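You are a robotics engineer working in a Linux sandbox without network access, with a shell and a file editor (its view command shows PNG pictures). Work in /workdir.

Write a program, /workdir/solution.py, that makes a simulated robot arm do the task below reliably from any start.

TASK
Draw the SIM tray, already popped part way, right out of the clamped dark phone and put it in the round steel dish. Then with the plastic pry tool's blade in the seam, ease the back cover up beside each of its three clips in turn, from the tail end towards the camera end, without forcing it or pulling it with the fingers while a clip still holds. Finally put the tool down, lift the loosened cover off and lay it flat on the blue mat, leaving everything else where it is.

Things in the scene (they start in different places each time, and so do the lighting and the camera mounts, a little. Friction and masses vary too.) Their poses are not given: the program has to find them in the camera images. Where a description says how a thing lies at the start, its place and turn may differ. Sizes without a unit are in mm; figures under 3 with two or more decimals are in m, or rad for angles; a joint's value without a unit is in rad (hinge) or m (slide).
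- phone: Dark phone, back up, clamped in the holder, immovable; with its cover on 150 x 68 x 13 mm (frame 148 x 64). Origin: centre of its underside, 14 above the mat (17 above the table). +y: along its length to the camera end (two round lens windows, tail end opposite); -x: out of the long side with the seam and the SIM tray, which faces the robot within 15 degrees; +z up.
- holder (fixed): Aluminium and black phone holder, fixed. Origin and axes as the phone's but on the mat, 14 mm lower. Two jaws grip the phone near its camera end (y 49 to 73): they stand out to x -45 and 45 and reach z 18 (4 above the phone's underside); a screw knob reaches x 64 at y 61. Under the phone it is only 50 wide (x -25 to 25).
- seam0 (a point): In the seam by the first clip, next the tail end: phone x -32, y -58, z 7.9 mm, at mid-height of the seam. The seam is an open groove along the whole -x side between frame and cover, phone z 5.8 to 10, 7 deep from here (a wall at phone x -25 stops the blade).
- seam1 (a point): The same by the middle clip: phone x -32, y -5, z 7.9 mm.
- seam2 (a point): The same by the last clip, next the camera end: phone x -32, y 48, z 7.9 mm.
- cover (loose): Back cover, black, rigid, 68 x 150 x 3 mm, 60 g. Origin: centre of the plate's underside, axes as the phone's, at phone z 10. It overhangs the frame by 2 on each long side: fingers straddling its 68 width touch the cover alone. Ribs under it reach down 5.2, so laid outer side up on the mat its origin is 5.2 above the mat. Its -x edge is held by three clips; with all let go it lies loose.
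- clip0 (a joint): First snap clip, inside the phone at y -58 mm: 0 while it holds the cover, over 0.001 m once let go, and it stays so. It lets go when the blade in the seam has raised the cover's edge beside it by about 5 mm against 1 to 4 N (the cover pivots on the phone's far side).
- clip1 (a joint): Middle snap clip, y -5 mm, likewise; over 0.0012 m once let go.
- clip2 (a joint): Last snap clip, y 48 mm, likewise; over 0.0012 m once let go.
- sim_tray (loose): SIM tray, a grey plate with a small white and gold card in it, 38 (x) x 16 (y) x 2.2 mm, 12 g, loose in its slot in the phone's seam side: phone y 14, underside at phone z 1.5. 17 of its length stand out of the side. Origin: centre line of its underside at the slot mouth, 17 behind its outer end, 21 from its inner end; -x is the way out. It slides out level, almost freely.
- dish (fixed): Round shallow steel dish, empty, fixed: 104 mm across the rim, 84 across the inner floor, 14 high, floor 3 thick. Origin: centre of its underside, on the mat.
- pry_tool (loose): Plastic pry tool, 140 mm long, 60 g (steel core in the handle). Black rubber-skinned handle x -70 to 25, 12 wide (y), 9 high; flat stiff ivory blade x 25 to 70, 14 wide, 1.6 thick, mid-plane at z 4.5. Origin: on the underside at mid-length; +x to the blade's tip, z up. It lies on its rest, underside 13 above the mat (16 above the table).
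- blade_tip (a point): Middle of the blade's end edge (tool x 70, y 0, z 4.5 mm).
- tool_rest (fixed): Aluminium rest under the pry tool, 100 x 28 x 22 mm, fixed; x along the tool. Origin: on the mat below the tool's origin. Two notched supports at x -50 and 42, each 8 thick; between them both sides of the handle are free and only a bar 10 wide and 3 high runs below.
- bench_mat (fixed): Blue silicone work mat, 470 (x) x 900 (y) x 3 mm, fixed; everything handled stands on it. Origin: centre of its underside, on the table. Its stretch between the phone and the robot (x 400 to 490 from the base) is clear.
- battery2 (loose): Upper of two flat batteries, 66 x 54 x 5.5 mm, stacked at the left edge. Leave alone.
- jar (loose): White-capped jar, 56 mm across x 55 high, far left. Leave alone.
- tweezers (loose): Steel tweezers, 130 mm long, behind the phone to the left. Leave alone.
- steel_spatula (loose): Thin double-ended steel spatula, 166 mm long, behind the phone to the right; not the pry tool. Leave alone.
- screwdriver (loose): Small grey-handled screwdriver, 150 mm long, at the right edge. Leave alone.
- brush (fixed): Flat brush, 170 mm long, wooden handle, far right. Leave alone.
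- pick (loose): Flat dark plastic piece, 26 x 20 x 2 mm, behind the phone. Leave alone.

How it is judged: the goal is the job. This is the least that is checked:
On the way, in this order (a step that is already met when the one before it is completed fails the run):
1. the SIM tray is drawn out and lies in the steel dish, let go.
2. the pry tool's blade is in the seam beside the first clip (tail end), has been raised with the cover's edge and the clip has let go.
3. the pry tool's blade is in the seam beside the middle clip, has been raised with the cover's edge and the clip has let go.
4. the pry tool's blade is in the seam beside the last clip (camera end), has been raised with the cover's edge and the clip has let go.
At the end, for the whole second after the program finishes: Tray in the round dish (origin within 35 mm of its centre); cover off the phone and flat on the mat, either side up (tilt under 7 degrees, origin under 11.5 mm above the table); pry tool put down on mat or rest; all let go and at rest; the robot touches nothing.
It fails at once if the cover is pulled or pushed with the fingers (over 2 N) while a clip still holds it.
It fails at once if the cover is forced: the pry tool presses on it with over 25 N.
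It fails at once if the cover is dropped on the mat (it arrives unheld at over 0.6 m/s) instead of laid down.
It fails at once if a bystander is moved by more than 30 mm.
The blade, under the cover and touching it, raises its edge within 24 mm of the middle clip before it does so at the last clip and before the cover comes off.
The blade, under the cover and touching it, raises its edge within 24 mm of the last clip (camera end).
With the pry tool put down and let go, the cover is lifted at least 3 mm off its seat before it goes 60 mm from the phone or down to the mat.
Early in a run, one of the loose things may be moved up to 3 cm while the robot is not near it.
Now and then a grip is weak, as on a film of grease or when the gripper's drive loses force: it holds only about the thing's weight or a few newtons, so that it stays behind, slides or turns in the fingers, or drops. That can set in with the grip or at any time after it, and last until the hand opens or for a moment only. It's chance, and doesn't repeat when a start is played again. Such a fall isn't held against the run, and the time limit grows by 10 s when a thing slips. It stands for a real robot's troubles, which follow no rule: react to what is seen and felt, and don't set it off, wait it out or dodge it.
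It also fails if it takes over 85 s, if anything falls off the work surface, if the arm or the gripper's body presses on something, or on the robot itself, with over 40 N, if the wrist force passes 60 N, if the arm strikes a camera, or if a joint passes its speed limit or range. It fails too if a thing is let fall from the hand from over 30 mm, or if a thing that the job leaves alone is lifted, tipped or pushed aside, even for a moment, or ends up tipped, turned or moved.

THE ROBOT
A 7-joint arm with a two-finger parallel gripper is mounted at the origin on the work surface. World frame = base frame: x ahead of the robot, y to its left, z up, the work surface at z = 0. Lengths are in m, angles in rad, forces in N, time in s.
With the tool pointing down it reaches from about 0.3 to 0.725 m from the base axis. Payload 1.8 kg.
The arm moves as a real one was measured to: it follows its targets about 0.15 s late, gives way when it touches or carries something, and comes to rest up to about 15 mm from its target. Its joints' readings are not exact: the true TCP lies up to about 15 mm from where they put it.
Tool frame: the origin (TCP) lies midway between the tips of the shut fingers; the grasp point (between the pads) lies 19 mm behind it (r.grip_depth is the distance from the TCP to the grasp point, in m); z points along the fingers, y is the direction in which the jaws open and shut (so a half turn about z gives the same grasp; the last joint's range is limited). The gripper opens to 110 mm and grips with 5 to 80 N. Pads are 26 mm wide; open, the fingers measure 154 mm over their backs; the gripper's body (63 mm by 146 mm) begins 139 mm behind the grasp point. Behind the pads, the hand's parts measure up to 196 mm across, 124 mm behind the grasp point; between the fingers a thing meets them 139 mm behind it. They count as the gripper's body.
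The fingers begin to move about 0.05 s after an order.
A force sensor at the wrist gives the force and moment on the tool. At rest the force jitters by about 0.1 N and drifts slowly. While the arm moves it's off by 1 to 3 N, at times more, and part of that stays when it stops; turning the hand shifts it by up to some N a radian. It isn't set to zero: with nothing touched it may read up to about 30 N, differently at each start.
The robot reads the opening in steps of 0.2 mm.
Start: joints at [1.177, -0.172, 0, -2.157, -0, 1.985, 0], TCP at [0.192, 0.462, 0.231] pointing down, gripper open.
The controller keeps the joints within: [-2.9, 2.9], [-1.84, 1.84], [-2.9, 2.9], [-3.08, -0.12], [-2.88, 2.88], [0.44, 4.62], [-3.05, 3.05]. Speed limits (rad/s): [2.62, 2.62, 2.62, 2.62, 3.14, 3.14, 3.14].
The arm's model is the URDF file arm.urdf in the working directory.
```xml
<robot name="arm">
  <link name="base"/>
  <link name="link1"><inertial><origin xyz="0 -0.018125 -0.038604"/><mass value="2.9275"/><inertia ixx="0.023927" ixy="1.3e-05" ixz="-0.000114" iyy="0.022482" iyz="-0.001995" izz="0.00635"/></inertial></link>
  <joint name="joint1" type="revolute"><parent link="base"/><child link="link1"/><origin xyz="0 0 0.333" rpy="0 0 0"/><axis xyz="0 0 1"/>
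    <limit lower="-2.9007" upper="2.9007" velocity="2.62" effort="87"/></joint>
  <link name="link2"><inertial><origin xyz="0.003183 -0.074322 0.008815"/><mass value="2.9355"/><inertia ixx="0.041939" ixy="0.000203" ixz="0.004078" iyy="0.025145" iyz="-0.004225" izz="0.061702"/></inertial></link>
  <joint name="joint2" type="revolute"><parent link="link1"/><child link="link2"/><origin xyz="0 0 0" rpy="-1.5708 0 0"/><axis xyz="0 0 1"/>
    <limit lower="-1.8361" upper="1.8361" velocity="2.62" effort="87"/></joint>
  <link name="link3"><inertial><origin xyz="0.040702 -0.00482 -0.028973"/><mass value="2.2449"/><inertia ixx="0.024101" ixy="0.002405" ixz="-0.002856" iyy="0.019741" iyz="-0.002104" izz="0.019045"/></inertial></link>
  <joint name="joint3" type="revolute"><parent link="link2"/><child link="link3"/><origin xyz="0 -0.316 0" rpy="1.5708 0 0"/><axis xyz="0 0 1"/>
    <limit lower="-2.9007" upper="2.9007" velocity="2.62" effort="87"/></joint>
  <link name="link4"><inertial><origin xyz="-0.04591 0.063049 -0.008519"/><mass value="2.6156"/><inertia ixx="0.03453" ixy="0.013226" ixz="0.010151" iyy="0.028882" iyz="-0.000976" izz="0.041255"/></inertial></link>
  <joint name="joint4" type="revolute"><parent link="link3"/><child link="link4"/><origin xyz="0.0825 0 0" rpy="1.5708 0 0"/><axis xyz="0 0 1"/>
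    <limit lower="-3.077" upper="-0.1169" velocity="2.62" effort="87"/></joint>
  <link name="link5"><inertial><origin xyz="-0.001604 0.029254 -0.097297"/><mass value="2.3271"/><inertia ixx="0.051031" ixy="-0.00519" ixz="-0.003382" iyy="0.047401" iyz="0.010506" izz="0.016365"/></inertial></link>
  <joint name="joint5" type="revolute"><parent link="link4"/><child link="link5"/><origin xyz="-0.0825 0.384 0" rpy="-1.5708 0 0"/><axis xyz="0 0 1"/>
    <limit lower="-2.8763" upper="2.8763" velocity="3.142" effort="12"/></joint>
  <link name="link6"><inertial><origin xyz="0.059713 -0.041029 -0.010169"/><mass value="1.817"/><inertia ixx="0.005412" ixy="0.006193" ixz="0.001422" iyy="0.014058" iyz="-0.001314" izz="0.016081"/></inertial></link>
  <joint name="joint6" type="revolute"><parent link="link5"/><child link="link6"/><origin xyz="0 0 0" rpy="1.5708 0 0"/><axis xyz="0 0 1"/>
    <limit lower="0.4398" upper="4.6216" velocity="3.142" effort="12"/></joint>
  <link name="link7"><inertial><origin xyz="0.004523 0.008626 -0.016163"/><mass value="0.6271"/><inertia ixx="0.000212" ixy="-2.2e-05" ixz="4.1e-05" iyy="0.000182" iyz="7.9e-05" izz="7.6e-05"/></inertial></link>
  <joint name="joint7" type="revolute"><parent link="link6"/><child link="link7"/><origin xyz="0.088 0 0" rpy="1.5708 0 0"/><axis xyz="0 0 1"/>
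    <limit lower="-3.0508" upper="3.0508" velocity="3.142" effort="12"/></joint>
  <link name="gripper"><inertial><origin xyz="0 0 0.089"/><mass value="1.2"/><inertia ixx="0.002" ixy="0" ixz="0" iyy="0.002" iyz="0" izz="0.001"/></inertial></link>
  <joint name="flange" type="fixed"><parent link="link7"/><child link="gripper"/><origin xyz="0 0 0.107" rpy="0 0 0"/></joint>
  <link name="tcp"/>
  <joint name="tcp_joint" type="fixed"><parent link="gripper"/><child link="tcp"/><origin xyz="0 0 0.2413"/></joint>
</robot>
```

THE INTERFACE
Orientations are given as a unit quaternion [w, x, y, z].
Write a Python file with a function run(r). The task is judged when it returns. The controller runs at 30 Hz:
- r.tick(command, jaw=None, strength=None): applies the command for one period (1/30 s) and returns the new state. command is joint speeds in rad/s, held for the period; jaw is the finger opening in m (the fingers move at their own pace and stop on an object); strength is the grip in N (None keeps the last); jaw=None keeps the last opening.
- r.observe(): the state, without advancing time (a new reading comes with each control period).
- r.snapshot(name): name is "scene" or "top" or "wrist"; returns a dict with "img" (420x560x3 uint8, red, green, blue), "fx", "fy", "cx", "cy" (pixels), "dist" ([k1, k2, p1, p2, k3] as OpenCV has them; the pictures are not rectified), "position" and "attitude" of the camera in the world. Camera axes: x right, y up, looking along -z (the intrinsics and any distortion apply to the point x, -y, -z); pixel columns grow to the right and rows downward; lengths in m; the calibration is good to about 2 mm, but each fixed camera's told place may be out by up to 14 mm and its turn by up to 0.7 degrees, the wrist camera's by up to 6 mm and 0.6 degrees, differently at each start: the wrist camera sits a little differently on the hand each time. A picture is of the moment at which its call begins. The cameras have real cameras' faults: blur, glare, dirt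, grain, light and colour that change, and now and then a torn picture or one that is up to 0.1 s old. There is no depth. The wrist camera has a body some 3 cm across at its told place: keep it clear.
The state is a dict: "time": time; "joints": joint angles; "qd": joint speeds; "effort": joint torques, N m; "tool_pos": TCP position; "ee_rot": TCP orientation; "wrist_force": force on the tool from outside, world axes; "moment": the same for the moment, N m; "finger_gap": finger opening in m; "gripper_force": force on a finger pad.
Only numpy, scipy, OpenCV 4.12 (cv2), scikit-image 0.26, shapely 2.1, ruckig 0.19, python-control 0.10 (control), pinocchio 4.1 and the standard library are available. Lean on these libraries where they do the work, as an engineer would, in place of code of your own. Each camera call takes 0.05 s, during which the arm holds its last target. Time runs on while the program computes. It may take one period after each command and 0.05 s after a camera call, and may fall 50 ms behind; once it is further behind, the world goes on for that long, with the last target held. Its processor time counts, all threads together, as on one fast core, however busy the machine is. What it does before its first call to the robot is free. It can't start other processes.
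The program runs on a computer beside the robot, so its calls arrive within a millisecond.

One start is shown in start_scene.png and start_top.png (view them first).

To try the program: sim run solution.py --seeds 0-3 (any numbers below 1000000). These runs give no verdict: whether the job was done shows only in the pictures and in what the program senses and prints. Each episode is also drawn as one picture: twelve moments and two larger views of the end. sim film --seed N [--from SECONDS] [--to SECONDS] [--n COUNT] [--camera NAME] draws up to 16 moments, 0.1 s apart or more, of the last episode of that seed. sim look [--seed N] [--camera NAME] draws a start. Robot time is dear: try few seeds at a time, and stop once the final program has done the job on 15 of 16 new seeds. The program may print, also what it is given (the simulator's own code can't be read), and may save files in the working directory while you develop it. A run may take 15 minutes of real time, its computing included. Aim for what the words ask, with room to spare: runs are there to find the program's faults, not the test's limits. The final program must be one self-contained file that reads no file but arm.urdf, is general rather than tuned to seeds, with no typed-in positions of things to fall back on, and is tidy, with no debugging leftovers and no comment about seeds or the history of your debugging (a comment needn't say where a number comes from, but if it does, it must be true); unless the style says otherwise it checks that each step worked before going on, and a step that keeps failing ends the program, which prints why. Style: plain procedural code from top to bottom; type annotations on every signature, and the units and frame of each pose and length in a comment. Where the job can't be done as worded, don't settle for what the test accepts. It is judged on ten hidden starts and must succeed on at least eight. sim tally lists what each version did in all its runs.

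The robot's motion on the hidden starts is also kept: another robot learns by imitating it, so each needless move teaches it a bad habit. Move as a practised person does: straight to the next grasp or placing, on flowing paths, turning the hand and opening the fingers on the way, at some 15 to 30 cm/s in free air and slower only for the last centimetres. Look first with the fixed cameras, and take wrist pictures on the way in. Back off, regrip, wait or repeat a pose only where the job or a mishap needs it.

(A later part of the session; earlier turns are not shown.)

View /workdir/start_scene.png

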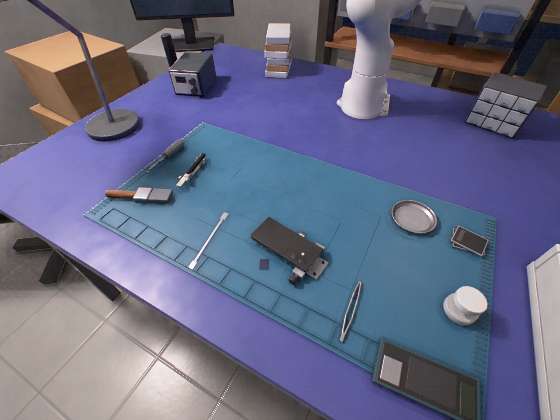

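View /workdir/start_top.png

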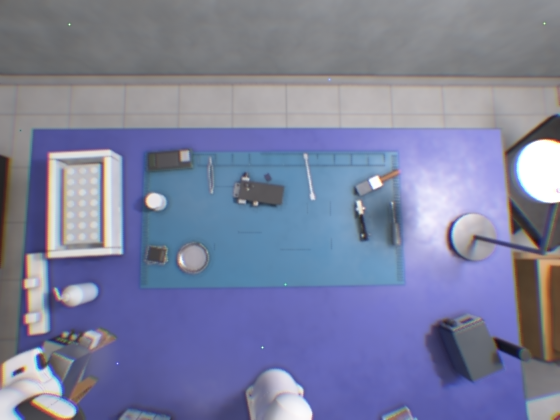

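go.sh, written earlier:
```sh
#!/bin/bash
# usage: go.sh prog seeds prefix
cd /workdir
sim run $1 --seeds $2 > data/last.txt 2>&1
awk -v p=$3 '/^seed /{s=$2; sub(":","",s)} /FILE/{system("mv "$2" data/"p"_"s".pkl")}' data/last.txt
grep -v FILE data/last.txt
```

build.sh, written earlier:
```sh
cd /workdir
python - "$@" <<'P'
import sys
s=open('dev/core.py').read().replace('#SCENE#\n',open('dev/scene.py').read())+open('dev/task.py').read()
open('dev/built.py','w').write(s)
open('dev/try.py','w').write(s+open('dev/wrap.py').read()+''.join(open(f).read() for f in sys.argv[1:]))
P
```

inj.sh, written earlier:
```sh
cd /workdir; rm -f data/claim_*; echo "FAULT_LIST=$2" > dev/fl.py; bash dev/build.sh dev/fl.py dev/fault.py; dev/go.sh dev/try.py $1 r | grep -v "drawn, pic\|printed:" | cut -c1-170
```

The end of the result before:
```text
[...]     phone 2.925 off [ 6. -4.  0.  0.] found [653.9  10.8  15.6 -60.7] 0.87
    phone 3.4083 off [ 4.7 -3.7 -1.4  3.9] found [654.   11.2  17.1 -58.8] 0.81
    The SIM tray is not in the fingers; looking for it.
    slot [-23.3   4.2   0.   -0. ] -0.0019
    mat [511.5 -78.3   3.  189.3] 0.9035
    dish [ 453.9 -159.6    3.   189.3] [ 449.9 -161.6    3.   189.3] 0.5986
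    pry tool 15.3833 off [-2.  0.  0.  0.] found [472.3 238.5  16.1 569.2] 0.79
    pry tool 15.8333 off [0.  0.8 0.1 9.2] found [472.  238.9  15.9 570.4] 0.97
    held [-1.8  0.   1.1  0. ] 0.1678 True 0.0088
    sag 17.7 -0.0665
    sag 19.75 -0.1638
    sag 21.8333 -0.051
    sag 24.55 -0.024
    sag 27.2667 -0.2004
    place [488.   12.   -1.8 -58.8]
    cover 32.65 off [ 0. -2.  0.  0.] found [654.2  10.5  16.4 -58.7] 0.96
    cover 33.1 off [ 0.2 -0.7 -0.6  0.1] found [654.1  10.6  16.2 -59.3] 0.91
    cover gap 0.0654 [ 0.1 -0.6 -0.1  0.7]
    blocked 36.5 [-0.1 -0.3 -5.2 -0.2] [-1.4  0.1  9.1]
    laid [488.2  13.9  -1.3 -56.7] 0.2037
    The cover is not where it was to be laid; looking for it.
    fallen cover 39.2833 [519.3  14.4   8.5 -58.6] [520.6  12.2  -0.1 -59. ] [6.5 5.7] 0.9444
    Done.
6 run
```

```bash
cd /workdir; cat dev/core.py
```

```bash
cd /workdir; cat dev/task.py
```

```bash
cd /workdir; cat dev/scene.py; cat dev/wrap.py dev/go.sh dev/inj.sh dev/build.sh dev/show.py; sim tally
```

```text
"""Take a clamped phone apart: SIM tray into the dish, pry three clips, lay the cover on the mat.

Units are m, rad, N and s unless a comment says mm. The world frame is the robot's base frame.
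A "pose" is [x, y, z, yaw] in the world frame, level. For the hand it is the TCP with the fingers
pointing down, and yaw is the heading of the hand's x axis (the wrist camera's side).
A "frame" is a 4x4 transform into the world frame unless a comment names another one.
"""
from types import SimpleNamespace
from typing import Any, Callable, NoReturn

import cv2
import numpy as np
import pinocchio as pin
from scipy.spatial.transform import Rotation
from shapely import Point, Polygon, affinity, box, contains_xy, shortest_line

cv2.setNumThreads(1)

Array = np.ndarray
Record = SimpleNamespace

# ---------------------------------------------------------------- the arm

MODEL = pin.buildModelFromUrdf("arm.urdf")
DATA = MODEL.createData()
FLANGE = MODEL.getFrameId("gripper")
TCP = MODEL.getFrameId("tcp")
TICK = 1 / 30  # s
MOVING_JOINTS = [0, 1, 3, 4, 5, 6]  # joint 3 stays at zero

# Identified on this arm from its joint torques, wrist pictures and touches on the mat.
READING_ERROR = np.array([9.0, 6.2, -1.2, -0.1, 25.4, -5.0, -9.0]) * 1e-3  # rad, true less read
DEAD_TIME = 0.063  # s
JOINT_SPRING = np.diag([40.0, 30, 50, 25, 35, 25, 10])  # N m/rad
JOINT_DAMPER = np.diag([4.4, 6.2, 5.2, 5.3, 3, 2, 1.05])  # N m s/rad
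FLANGE_SPRING = np.diag([750.0] * 3 + [15.0] * 3)  # N/m, N m/rad
FLANGE_DAMPER = np.diag([37.0] * 3 + [2.0] * 3)  # N s/m, N m s/rad
ROTOR_INERTIA = np.array([0.15, 0.2, 0.15, 0.12, 0.05, 0.05, 0.05])  # kg m^2
FRICTION = np.array([1.0, 1.58, 0.86, 0.76, 0.95, 0.84, 0.38])  # N m
GRAVITY_BIAS = np.array([0.05, -0.93, 0.2, 0.71, 0, 0, 0])  # N m

CRUISE = 0.28  # m/s in free air
TURN_RATE = 1.4  # rad/s about the vertical
RAMP = 0.6  # s to reach the cruising speed

#SCENE#

def give_up(reason: str) -> NoReturn:
    """End the program with the reason."""
    raise RuntimeError(reason)


# ---------------------------------------------------------------- geometry

def frame_of(pose: Array) -> Array:
    """Frame of a level thing at a pose."""
    c, s = np.cos(pose[3]), np.sin(pose[3])
    return np.array([[c, -s, 0, pose[0]], [s, c, 0, pose[1]], [0, 0, 1, pose[2]], [0, 0, 0, 1]])


def pose_of(frame: Array) -> Array:
    """Pose of a frame, its tilt left out."""
    return np.r_[frame[:3, 3], np.arctan2(frame[1, 0], frame[0, 0])]


def carried(frame: Array, points: Array) -> Array:
    """Points (..., 3) given in a frame, in that frame's parent."""
    return points @ frame[:3, :3].T + frame[:3, 3]


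def nudged(frame: Array, step: Array) -> Array:
    """A frame shifted by step[:3] (m) and turned by step[3:] (rad) in its own axes."""
    change = np.eye(4)
    change[:3, :3] = pin.exp3(np.array(step[3:], float))
    change[:3, 3] = step[:3]
    return frame @ change


def beside(pose: Array, x: float = 0, y: float = 0, z: float = 0, turn: float = 0) -> Array:
    """The pose at x, y, z (m, z up) and turn (rad) in the level frame of another pose."""
    return np.r_[carried(frame_of(pose), np.array([x, y, z])), pose[3] + turn]


def seen_from(origin: Array, pose: Array) -> Array:
    """A pose as x, y, z (m, z up) and turn (rad) in the level frame of the pose origin."""
    return pose_of(np.linalg.inv(frame_of(origin)) @ frame_of(pose))


def at_height(pose: Array, z: float) -> Array:
    """The same pose at height z (m above the table)."""
    return np.array([pose[0], pose[1], z, pose[3]])


def placed(shape: Polygon, pose: Array) -> Polygon:
    """A shape (mm, in its thing's frame) in the world (m) when the thing is at a pose."""
    frame = frame_of(pose)
    return affinity.affine_transform(shape, [*(frame[:2, :2].ravel() * 1e-3), *pose[:2]])


def hand_frame(joints: Array) -> Array:
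    """True frame of the TCP for joint readings (rad)."""
    pin.forwardKinematics(MODEL, DATA, joints + READING_ERROR)
    return pin.updateFramePlacement(MODEL, DATA, TCP).homogeneous


def joints_for(pose: Array, near: Array) -> Array:
    """Joint readings (rad) that put the hand at a pose, starting from the readings near."""
    wanted = frame_of(pose) @ np.diag([1.0, -1, -1, 1])
    joints = near.copy()
    for _ in range(3):
        frame = hand_frame(joints)
        error = np.r_[(wanted - frame)[:3, 3], pin.log3(wanted[:3, :3] @ frame[:3, :3].T)]
        jacobian = pin.computeFrameJacobian(
            MODEL, DATA, joints + READING_ERROR, TCP, pin.LOCAL_WORLD_ALIGNED)
        joints[MOVING_JOINTS] += np.linalg.solve(jacobian[:, MOVING_JOINTS], error)
    return joints


# ---------------------------------------------------------------- motion
# The planned path is a sum of overlapping smooth strokes, so corners are rounded and a
# correction from a picture blends into the move that is under way.

def take_over(r: Any) -> Record:
    """The program's record of the arm, which stands still."""
    state = r.observe()
    joints = state["joints"].copy()
    return Record(
        r=r, state=state, goal=pose_of(hand_frame(joints)), strokes=[], planned_joints=joints,
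        target=joints.copy(), integral=np.zeros(7), in_contact=False, jaw=None, strength=None,
        forces=[state["wrist_force"]], camera_mount=np.eye(4), held_width=0.0,
        last_held_at=None)


def now(arm: Record) -> float:
    """The robot's time, s."""
    return arm.r.observe()["time"]


def hand(arm: Record) -> Array:
    """Present pose of the hand."""
    return pose_of(hand_frame(arm.state["joints"]))


def force(arm: Record, ticks: int = 3) -> Array:
    """Wrist force (N, world axes, not zeroed), averaged over the last ticks."""
    return np.mean(arm.forces[-ticks:], axis=0)


def ramp_distance(t: float, ramp: float) -> float:
    """Distance after t (s) at a speed that rises smoothly from 0 to 1 within ramp (s)."""
    u = min(max(t / ramp, 0.0), 1.0)
    return ramp * (u ** 3 - u ** 4 / 2) + max(t - ramp, 0.0)


def planned(arm: Record, time: float) -> Array:
    """Planned pose of the hand at a time (s)."""
    pose = arm.goal.copy()
    for start, duration, ramp, step in arm.strokes:
        span = duration - ramp
        done = ramp_distance(time - start, ramp) - ramp_distance(time - start - span, ramp)
        pose -= step * (1 - done / span)
    return pose


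def stroke(arm: Record, goal: Array, duration: float | None = None, delay: float = 0,
           ramp: float = RAMP) -> float:
    """Add a stroke that takes the path's end to the pose goal. Returns the time it ends, s."""
    step = goal - arm.goal
    if duration is None:
        duration = ramp + max(np.linalg.norm(step[:3]) / CRUISE, abs(step[3]) / TURN_RATE)
    start = now(arm) + DEAD_TIME + delay
    arm.strokes = [old for old in arm.strokes if old[0] + old[1] > now(arm)]
    arm.strokes.append((start, duration, min(ramp, duration / 2), step))
    arm.goal = goal.copy()
    return start + duration


def halt(arm: Record, within: float = 0.1) -> None:
    """Drop the rest of the path and come to rest within a time (s)."""
    time = now(arm) + DEAD_TIME
    pose = planned(arm, time)
    step = (planned(arm, time + TICK) - pose) / TICK * within
    arm.goal = pose + step / 2
    arm.strokes = [(time - within, 2 * within, within, step)]


def tick(arm: Record) -> None:
    """Follow the path for one period, leading the soft arm by the torques it will need."""
    state = arm.state = arm.r.observe()
    arm.planned_joints = joints_for(planned(arm, state["time"]), arm.planned_joints)
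    before, ahead, after = (joints_for(planned(arm, state["time"] + DEAD_TIME + k * TICK),
                                       arm.planned_joints) for k in range(3))
    speed = (after - before) / (2 * TICK)
    acceleration = (after - 2 * ahead + before) / TICK ** 2
    error = arm.planned_joints - state["joints"]

    jacobian = pin.computeFrameJacobian(MODEL, DATA, ahead, FLANGE, pin.LOCAL_WORLD_ALIGNED)
    spring = JOINT_SPRING + jacobian.T @ FLANGE_SPRING @ jacobian
    damper = JOINT_DAMPER + jacobian.T @ FLANGE_DAMPER @ jacobian
    if not arm.in_contact:
        arm.integral += 2 * TICK * spring @ np.clip(error, -0.002, 0.002)
        arm.integral = np.clip(arm.integral, -FRICTION / 2, FRICTION / 2)
    torque = pin.rnea(MODEL, DATA, ahead, speed, acceleration).copy()
    torque += GRAVITY_BIAS - pin.computeGeneralizedGravity(MODEL, DATA, ahead)
    torque += ROTOR_INERTIA * acceleration + damper @ speed + arm.integral
    torque += 0.93 * FRICTION * np.clip((speed + 3.5 * error) / 0.005, -1, 1)

    target = ahead + np.linalg.solve(spring, torque) + 0.4 * error
    command = np.clip((target - arm.target) / TICK, -2.2, 2.2)
    arm.target = arm.target + command * TICK
    arm.state = arm.r.tick(command, jaw=arm.jaw, strength=arm.strength)
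    arm.forces = arm.forces[-30:] + [arm.state["wrist_force"]]
    if arm.jaw == 0 and holds(arm):
        arm.last_held_at = hand(arm)


def follow(arm: Record, until: float, stop: Callable[[], bool] | None = None) -> bool:
    """Follow the path up to a time (s). Returns True as soon as stop says so."""
    while now(arm) < until - TICK / 2:
        tick(arm)
        if stop is not None and stop():
            return True
    return False


def travel(arm: Record, goal: Array, clearance: float) -> float:
    """Plan an arc to the pose goal that crosses at the height clearance (m above the table) or
    higher. Returns the time it ends, s."""
    top = max(clearance, goal[2])
    rise = max(top - arm.goal[2], 0.0)
    lead = 0.0
    if rise > 0:
        lead = 0.55 * (stroke(arm, at_height(arm.goal, top)) - now(arm)) * min(rise / 0.02, 1)
    end = stroke(arm, at_height(goal, top), delay=lead)
    if top > goal[2]:
        end = stroke(arm, goal, delay=max(end - now(arm) - 0.45, lead))
    return end


def feel_to(arm: Record, goal: Array, duration: float, limit: float = 4.5,
            early: float = 0) -> bool:
    """Move to the pose goal in a duration (s), returning a time early (s) before the end, unless
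    the force changes by more than limit (N). True if the way was free. The sensor also feels
    the arm's own motion, so a stop far from the goal is confirmed by a second try from rest."""
    for _ in range(2):
        before = force(arm, 8)
        if not follow(arm, stroke(arm, goal, duration) - early,
                      lambda: np.linalg.norm(force(arm, 2) - before) > limit):
            return True
        DBG('blocked', now(arm), (goal - hand(arm)) * 1e3, force(arm, 2) - before)
        halt(arm, 0.05)
        follow(arm, stroke(arm, hand(arm), 0.2))
        if np.linalg.norm((goal - arm.goal)[:3]) < 0.015:
            break
        follow(arm, stroke(arm, arm.goal + 0.05 * (arm.goal - goal), 0.3) + 0.15)
    return False


def holds(arm: Record) -> bool:
    """Whether the thing last closed on still keeps the fingers apart. The pads are soft."""
    return arm.state["finger_gap"] > max(arm.held_width - 0.012, 0.003)


def carry(arm: Record, until: float) -> bool:
    """Follow the path up to a time (s) with a thing in the fingers. If it leaves them, stop
    and return False."""
    if not follow(arm, until, lambda: not holds(arm)):
        return True
    halt(arm, 0.3)
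    return False


def let_go(arm: Record, opening: float) -> None:
    """Open the fingers to an opening (m) and give them the time to come free."""
    arm.jaw, arm.in_contact = opening, False
    follow(arm, now(arm) + 0.6, lambda: arm.state["finger_gap"] > opening - 0.003)


def close_on(arm: Record, width: float, strength: float) -> bool:
    """Shut the fingers gently on a thing of a width (m) with a strength (N), and once more if
    the grip feels weak. If nothing is caught, open them again and return False."""
    arm.held_width, arm.last_held_at = width, hand(arm)
    for _ in range(2):
        arm.jaw, arm.strength, arm.in_contact = width - 0.002, strength, True
        follow(arm, now(arm) + 0.3, lambda: arm.state["finger_gap"] < width + 0.002)
        arm.jaw = 0.0
        follow(arm, now(arm) + 0.2)
        if not holds(arm) or arm.state["gripper_force"] > 0.6 * strength:
            break
        let_go(arm, width + 0.012)
    else:
        arm.jaw = 0.0
        follow(arm, now(arm) + 0.3)
    if holds(arm):
        return True
    let_go(arm, width + 0.012)
    return False


# ---------------------------------------------------------------- pictures

def view_of(shot: dict[str, Any]) -> Record:
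    """A snapshot with its camera's frame (x right, y down, z ahead) as told."""
    frame = np.eye(4)
    attitude = Rotation.from_quat(shot["attitude"], scalar_first=True)
    frame[:3, :3] = attitude.as_matrix() @ np.diag([1.0, -1, -1])
    frame[:3, 3] = shot["position"]
    return Record(img=shot["img"], frame=frame, dist=shot["dist"],
                  focal=np.array([shot["fx"], shot["fy"]]),
                  centre=np.array([shot["cx"], shot["cy"]]))


def wrist_view(arm: Record) -> Record:
    """A wrist picture with the calibrated camera frame and the hand's frame and opening (m)."""
    state = arm.r.observe()
    view = view_of(arm.r.snapshot("wrist"))
    view.hand, view.gap = hand_frame(state["joints"]), state["finger_gap"]
    view.frame = view.hand @ arm.camera_mount
    return view


def project(view: Record, points: Array) -> Array:
    """Pixel column and row of world points (..., 3)."""
    local = (points - view.frame[:3, 3]) @ view.frame[:3, :3]
    x, y = local[..., 0] / local[..., 2], local[..., 1] / local[..., 2]
    k1, k2, p1, p2, k3 = view.dist
    r2 = np.minimum(x * x + y * y, 1.5)
    radial = 1 + r2 * (k1 + r2 * (k2 + r2 * k3))
    bent = [x * radial + 2 * p1 * x * y + p2 * (r2 + 2 * x * x),
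            y * radial + 2 * p2 * x * y + p1 * (r2 + 2 * y * y)]
    return np.stack(bent, axis=-1) * view.focal + view.centre


def find_edges(view: Record, pieces: Array, reach: float) -> tuple[Array, Array, Array]:
    """For outline pieces (n, 2, 3) in the world: the edge pixel within reach (pixels) of each,
    the inward normal and a weight. Edges from the blue background to a warmer colour win."""
    ends = project(view, pieces)
    along = ends[:, 1] - ends[:, 0]
    normal = np.c_[along[:, 1], -along[:, 0]] / np.linalg.norm(along, axis=1)[:, None]
    offsets = np.arange(-reach - 2, reach + 2.1, 0.5)
    grid = (ends[:, 0, None, None] + along[:, None, None] * np.linspace(0.06, 0.94, 9)[:, None]
            + normal[:, None, None] * offsets[:, None, None]).astype(np.float32)
    visible = ((grid > 1) & (grid < np.array(view.img.shape[1::-1]) - 2)).all(axis=(1, 2, 3))
    grid = grid.reshape(-1, 9, 2)
    profile = cv2.remap(view.img, grid[..., 0], grid[..., 1], cv2.INTER_LINEAR).mean(axis=1)
    profile = profile.reshape(len(ends), -1, 3)

    warmth = (profile[..., 0] - profile[..., 2]) / (profile[..., 0] + profile[..., 2] + 20)
    outer, inner = warmth[:, :-8], warmth[:, 8:]
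    likely = 0.2 + np.clip((inner - outer) / 0.12, 0, 1) * np.clip(0.3 - outer / 0.12, 0, 1)
    slope = np.linalg.norm(
        profile[:, 5:-3] + profile[:, 6:-2] - profile[:, 3:-5] - profile[:, 2:-6], axis=2) / 2
    offsets = offsets[4:-4]
    score = np.sqrt(slope) * likely * np.exp(-0.3 * (offsets / reach) ** 2)
    score = score[:, 1:-1] * (slope[:, 1:-1] >= np.maximum(slope[:, 2:], slope[:, :-2]))
    rows, best = np.arange(len(ends)), score.argmax(axis=1) + 1
    left, peak, right = (slope[rows, best + k] for k in (-1, 0, 1))
    shift = offsets[best] + 0.25 * np.clip(
        (right - left) / np.maximum(2 * peak - left - right, 1e-6), -1, 1)
    weight = visible * (score.max(axis=1) > 0) * np.clip((peak - 5) / 15, 0, 1)
    return project(view, pieces.mean(axis=1)) + normal * shift[:, None], normal, weight


def fit_outline(view: Record, outline: Array, frame: Array, slack: list[float],
                reaches: tuple[int, ...] = (8, 4, 2)) -> tuple[Array, float]:
    """Fit an outline (pieces in the thing's frame) to a picture, starting from a frame that is
    trusted to within slack (x, y, z in m, three turns in rad, the thing's axes).
    Returns the fitted frame and the share of the outline that lies on an edge."""
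    step = np.zeros(6)
    prior = np.array(slack) ** -2.0
    middles = outline.mean(axis=1)
    for reach in reaches:
        pixels, normal, trust = find_edges(view, carried(nudged(frame, step), outline), reach)
        miss, *shifted = (
            ((project(view, carried(nudged(frame, step + d), middles)) - pixels) * normal).sum(1)
            for d in np.vstack([np.zeros(6), 1e-5 * np.eye(6)]))
        jacobian = (np.array(shifted) - miss).T / 1e-5
        change = np.zeros(6)
        for scale in np.geomspace(reach / 2, 0.4, 6):
            weight = trust / (1 + ((miss + jacobian @ change) / scale) ** 2) ** 2 / 0.4 ** 2
            change = -np.linalg.solve(jacobian.T @ (jacobian * weight[:, None]) + np.diag(prior),
                                      jacobian.T @ (weight * miss) + prior * step)
        step = step + change
    return nudged(frame, step), float(np.mean((trust > 0.2) & (abs(miss + jacobian @ change) < 0.8)))


def finger_outline(gap: float) -> Array:
    """Outline of both fingers, at an opening (m), as the wrist camera sees it; hand frame."""
    y = gap * 500  # mm
    tip = pieces_of([[(10.7, y - 0.28, -3.3), (-10.7, y - 0.28, -3.3)]], 2.7)  # mm
    back = pieces_of([[(-12.7, y - 0.28, -3.3), (-12.8, y - 0.22, -63.3)]], 20)
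    front = pieces_of([[(12.7, y + 12.8, -23.3), (12.7, y + 1.25, -4.3)],
                       [(12.7, y + 22.0, -43.3), (12.7, y + 12.8, -23.3)],
                       [(12.7, y + 29.45, -63.3), (12.7, y + 22.0, -43.3)]], 6)
    right = np.r_[tip, back, front]
    return np.r_[right, right[:, ::-1] * [1, -1, 1]]


def calibrate_wrist_camera(arm: Record) -> None:
    """Find the wrist camera's frame in the hand's from where it sees the open fingers."""
    for _ in range(4):
        state = arm.r.observe()
        view = view_of(arm.r.snapshot("wrist"))
        told = hand_frame(state["joints"] - READING_ERROR)
        outline = finger_outline(state["finger_gap"])
        fits = [fit_outline(view, outline, nudged(told, np.array([x, y, 0, 0, 0, 0])),
                            [0.004] * 3 + [0.002] * 3, (6, 3, 2))
                for x in (-0.005, 0, 0.005) for y in (-0.003, 0.003)]
        frame, quality = max(fits, key=lambda fit: fit[1])
        if quality > 0.6:
            arm.camera_mount = np.linalg.inv(frame) @ view.frame
            return
    give_up("the wrist camera does not show the fingers clearly")


def plan_view(view: Record, centre: Array, half: tuple[float, float], cell: float,
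              surround: float) -> Record:
    """A picture laid out on the level plane through centre (x, y, z in the world), half (m) to
    either side in x (rows) and y (columns), with cells of a size (m). Its maps say how much
    lighter (-1 to 1) and how much greyer (0 to 1) each cell is than the background within a
    square of side surround (m). What the fingers hide counts as neutral."""
    xs, ys = (c + cell * np.arange(-round(h / cell), round(h / cell) + 1)
              for c, h in zip(centre, half))
    points = np.stack(np.broadcast_arrays(xs[:, None], ys, centre[2]), axis=-1)
    pixels = project(view, points).astype(np.float32)
    clear = np.ones(view.img.shape[:2], np.uint8)
    if hasattr(view, "hand"):
        for side in (-1, 1):
            corners = np.array([(x, side * (view.gap / 2 + y), z) for x in (-0.014, 0.014)
                                for y, z in ((0, 0), (0.025, -0.04), (0.06, -0.125), (0, -0.125))])
            hull = cv2.convexHull(project(view, carried(view.hand, corners)).astype(np.int32))
            cv2.fillConvexPoly(clear, hull, 0)
    seen = cv2.remap(clear, pixels, None, cv2.INTER_NEAREST) > 0
    img = cv2.remap(cv2.GaussianBlur(view.img, (0, 0), 0.8), pixels, None, cv2.INTER_LINEAR)
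    if seen.any():
        img[~seen] = np.median(img[seen][::7], axis=0)
    shrink = 31 * cell / surround
    small = cv2.resize(img, None, fx=shrink, fy=shrink, interpolation=cv2.INTER_AREA)
    mat = cv2.resize(cv2.medianBlur(small, 31), img.shape[1::-1]).astype(np.float32)
    img = img.astype(np.float32)
    level, mat_level = (img[..., 1] + img[..., 2]) / 2, (mat[..., 1] + mat[..., 2]) / 2
    tint, mat_tint = (level - img[..., 0]) / (level + 10), (mat_level - mat[..., 0]) / (mat_level + 10)
    light = (level - mat_level) / (0.35 * np.minimum(mat_level, 265 - mat_level) + 8)
    grey = 1.15 - 1.3 * tint / np.maximum(mat_tint, 0.05)
    return Record(points=points, cell=cell, img=img, light=np.clip(light, -1, 1) * seen,
                  grey=np.where(seen, np.clip(grey, 0, 1), np.float32(0.5)))


def stencil(parts: list[Any], cell: float) -> Array:
    """Weights for the light and the grey map, in cells of a size (m), for a thing at yaw 0."""
    half = int(max(np.linalg.norm(shape.exterior.coords, axis=1).max()
                   for shape, _, _ in parts) * 1e-3 / cell) + 1
    steps = (np.arange(6 * half + 3) - 3 * half - 1) * cell * 1e3 / 3  # mm
    weights = np.zeros((2 * half + 1, 2 * half + 1, 2), np.float32)
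    for shape, light, grey in parts:
        inside = contains_xy(shape, steps[:, None], steps).astype(np.float32)
        inside = cv2.resize(inside, weights.shape[:2], interpolation=cv2.INTER_AREA)
        weights += inside[..., None] / inside.sum() * np.float32([light, grey])
    return weights


def match(plan: Record, parts: list[Any], yaws: Array) -> tuple[Array, Array]:
    """For each cell of a plan view: how well a thing there matches, and at which yaw (rad)."""
    weights = stencil(parts, plan.cell)
    middle = len(weights) // 2
    scores = []
    for yaw in yaws:
        turn = cv2.getRotationMatrix2D((middle, middle), float(np.degrees(yaw)), 1)
        turned = cv2.warpAffine(weights, turn, weights.shape[:2])
        scores.append(cv2.filter2D(plan.light, -1, turned[..., 0])
                      + cv2.filter2D(plan.grey, -1, turned[..., 1]))
    return np.max(scores, axis=0), yaws[np.argmax(scores, axis=0)]


def best_near(plan: Record, score: Array, yaw: Array, place: Array,
              radius: float) -> tuple[Array, float]:
    """Pose and score of the best match within a radius (m) of a place (x, y in the world)."""
    near = np.linalg.norm(plan.points[..., :2] - place[:2], axis=-1) <= radius
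    cell = np.unravel_index(np.where(near, score, -9).argmax(), score.shape)
    return np.r_[plan.points[cell], yaw[cell]], float(score[cell])


def survey(plans: list[Record], thing: Record, turn: float) -> tuple[Array, list[Array]]:
    """Pose of a thing, its yaw within a turn (rad) of zero, from the fixed cameras' plan views
    together, and its pose from each of them."""
    yaws = 0.14 * np.arange(-round(turn / 0.14), round(turn / 0.14) + 1)
    matches = [match(plan, thing.parts, yaws) for plan in plans]
    points = plans[0].points
    leeway = cv2.getStructuringElement(cv2.MORPH_ELLIPSE, (13, 13))  # the cameras disagree
    total = sum(cv2.dilate(score, leeway) for score, _ in matches)
    total *= np.linalg.norm(points[..., :2], axis=-1) < REACH + 0.035
    place = points[np.unravel_index(total.argmax(), total.shape)]
    poses, scores = zip(*(best_near(plan, *m, place, 0.036) for plan, m in zip(plans, matches)))
    if max(scores) < 0.3:
        give_up(f"the fixed cameras do not show the {thing.name}")
    pose = np.average(poses, axis=0, weights=np.clip(scores, 0.01, None) ** 2)
    return at_height(pose, thing.z), list(poses)


def locate(view: Record, thing: Record, guess: Array, radius: float,
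           turn: float) -> tuple[Array, float]:
    """Rough pose and match score of a thing in a wrist picture, within a radius (m) and a
    turn (rad) of the pose guess."""
    half = radius + thing.size
    plan = plan_view(view, beside(guess, z=thing.top), (half, half), thing.cell, thing.surround)
    step = 2.5 * thing.cell / thing.size
    yaws = guess[3] + step * np.arange(-round(turn / step), round(turn / step) + 1)
    pose, score = best_near(plan, *match(plan, thing.parts, yaws), guess, radius)
    return at_height(pose, guess[2]), score


def measure(view: Record, thing: Record, guess: Array) -> tuple[Array, float]:
    """Exact pose of a level thing near the pose guess, and the share of its outline found."""
    slack = [0.004, 0.004, 0.006, 0.005, 0.005, 0.06]
    fits = [fit_outline(view, thing.outline, frame_of(beside(guess, turn=turn)), slack)
            for turn in (-0.025, 0.025)]
    frame, quality = max(fits, key=lambda fit: fit[1])
    return pose_of(frame), quality
```

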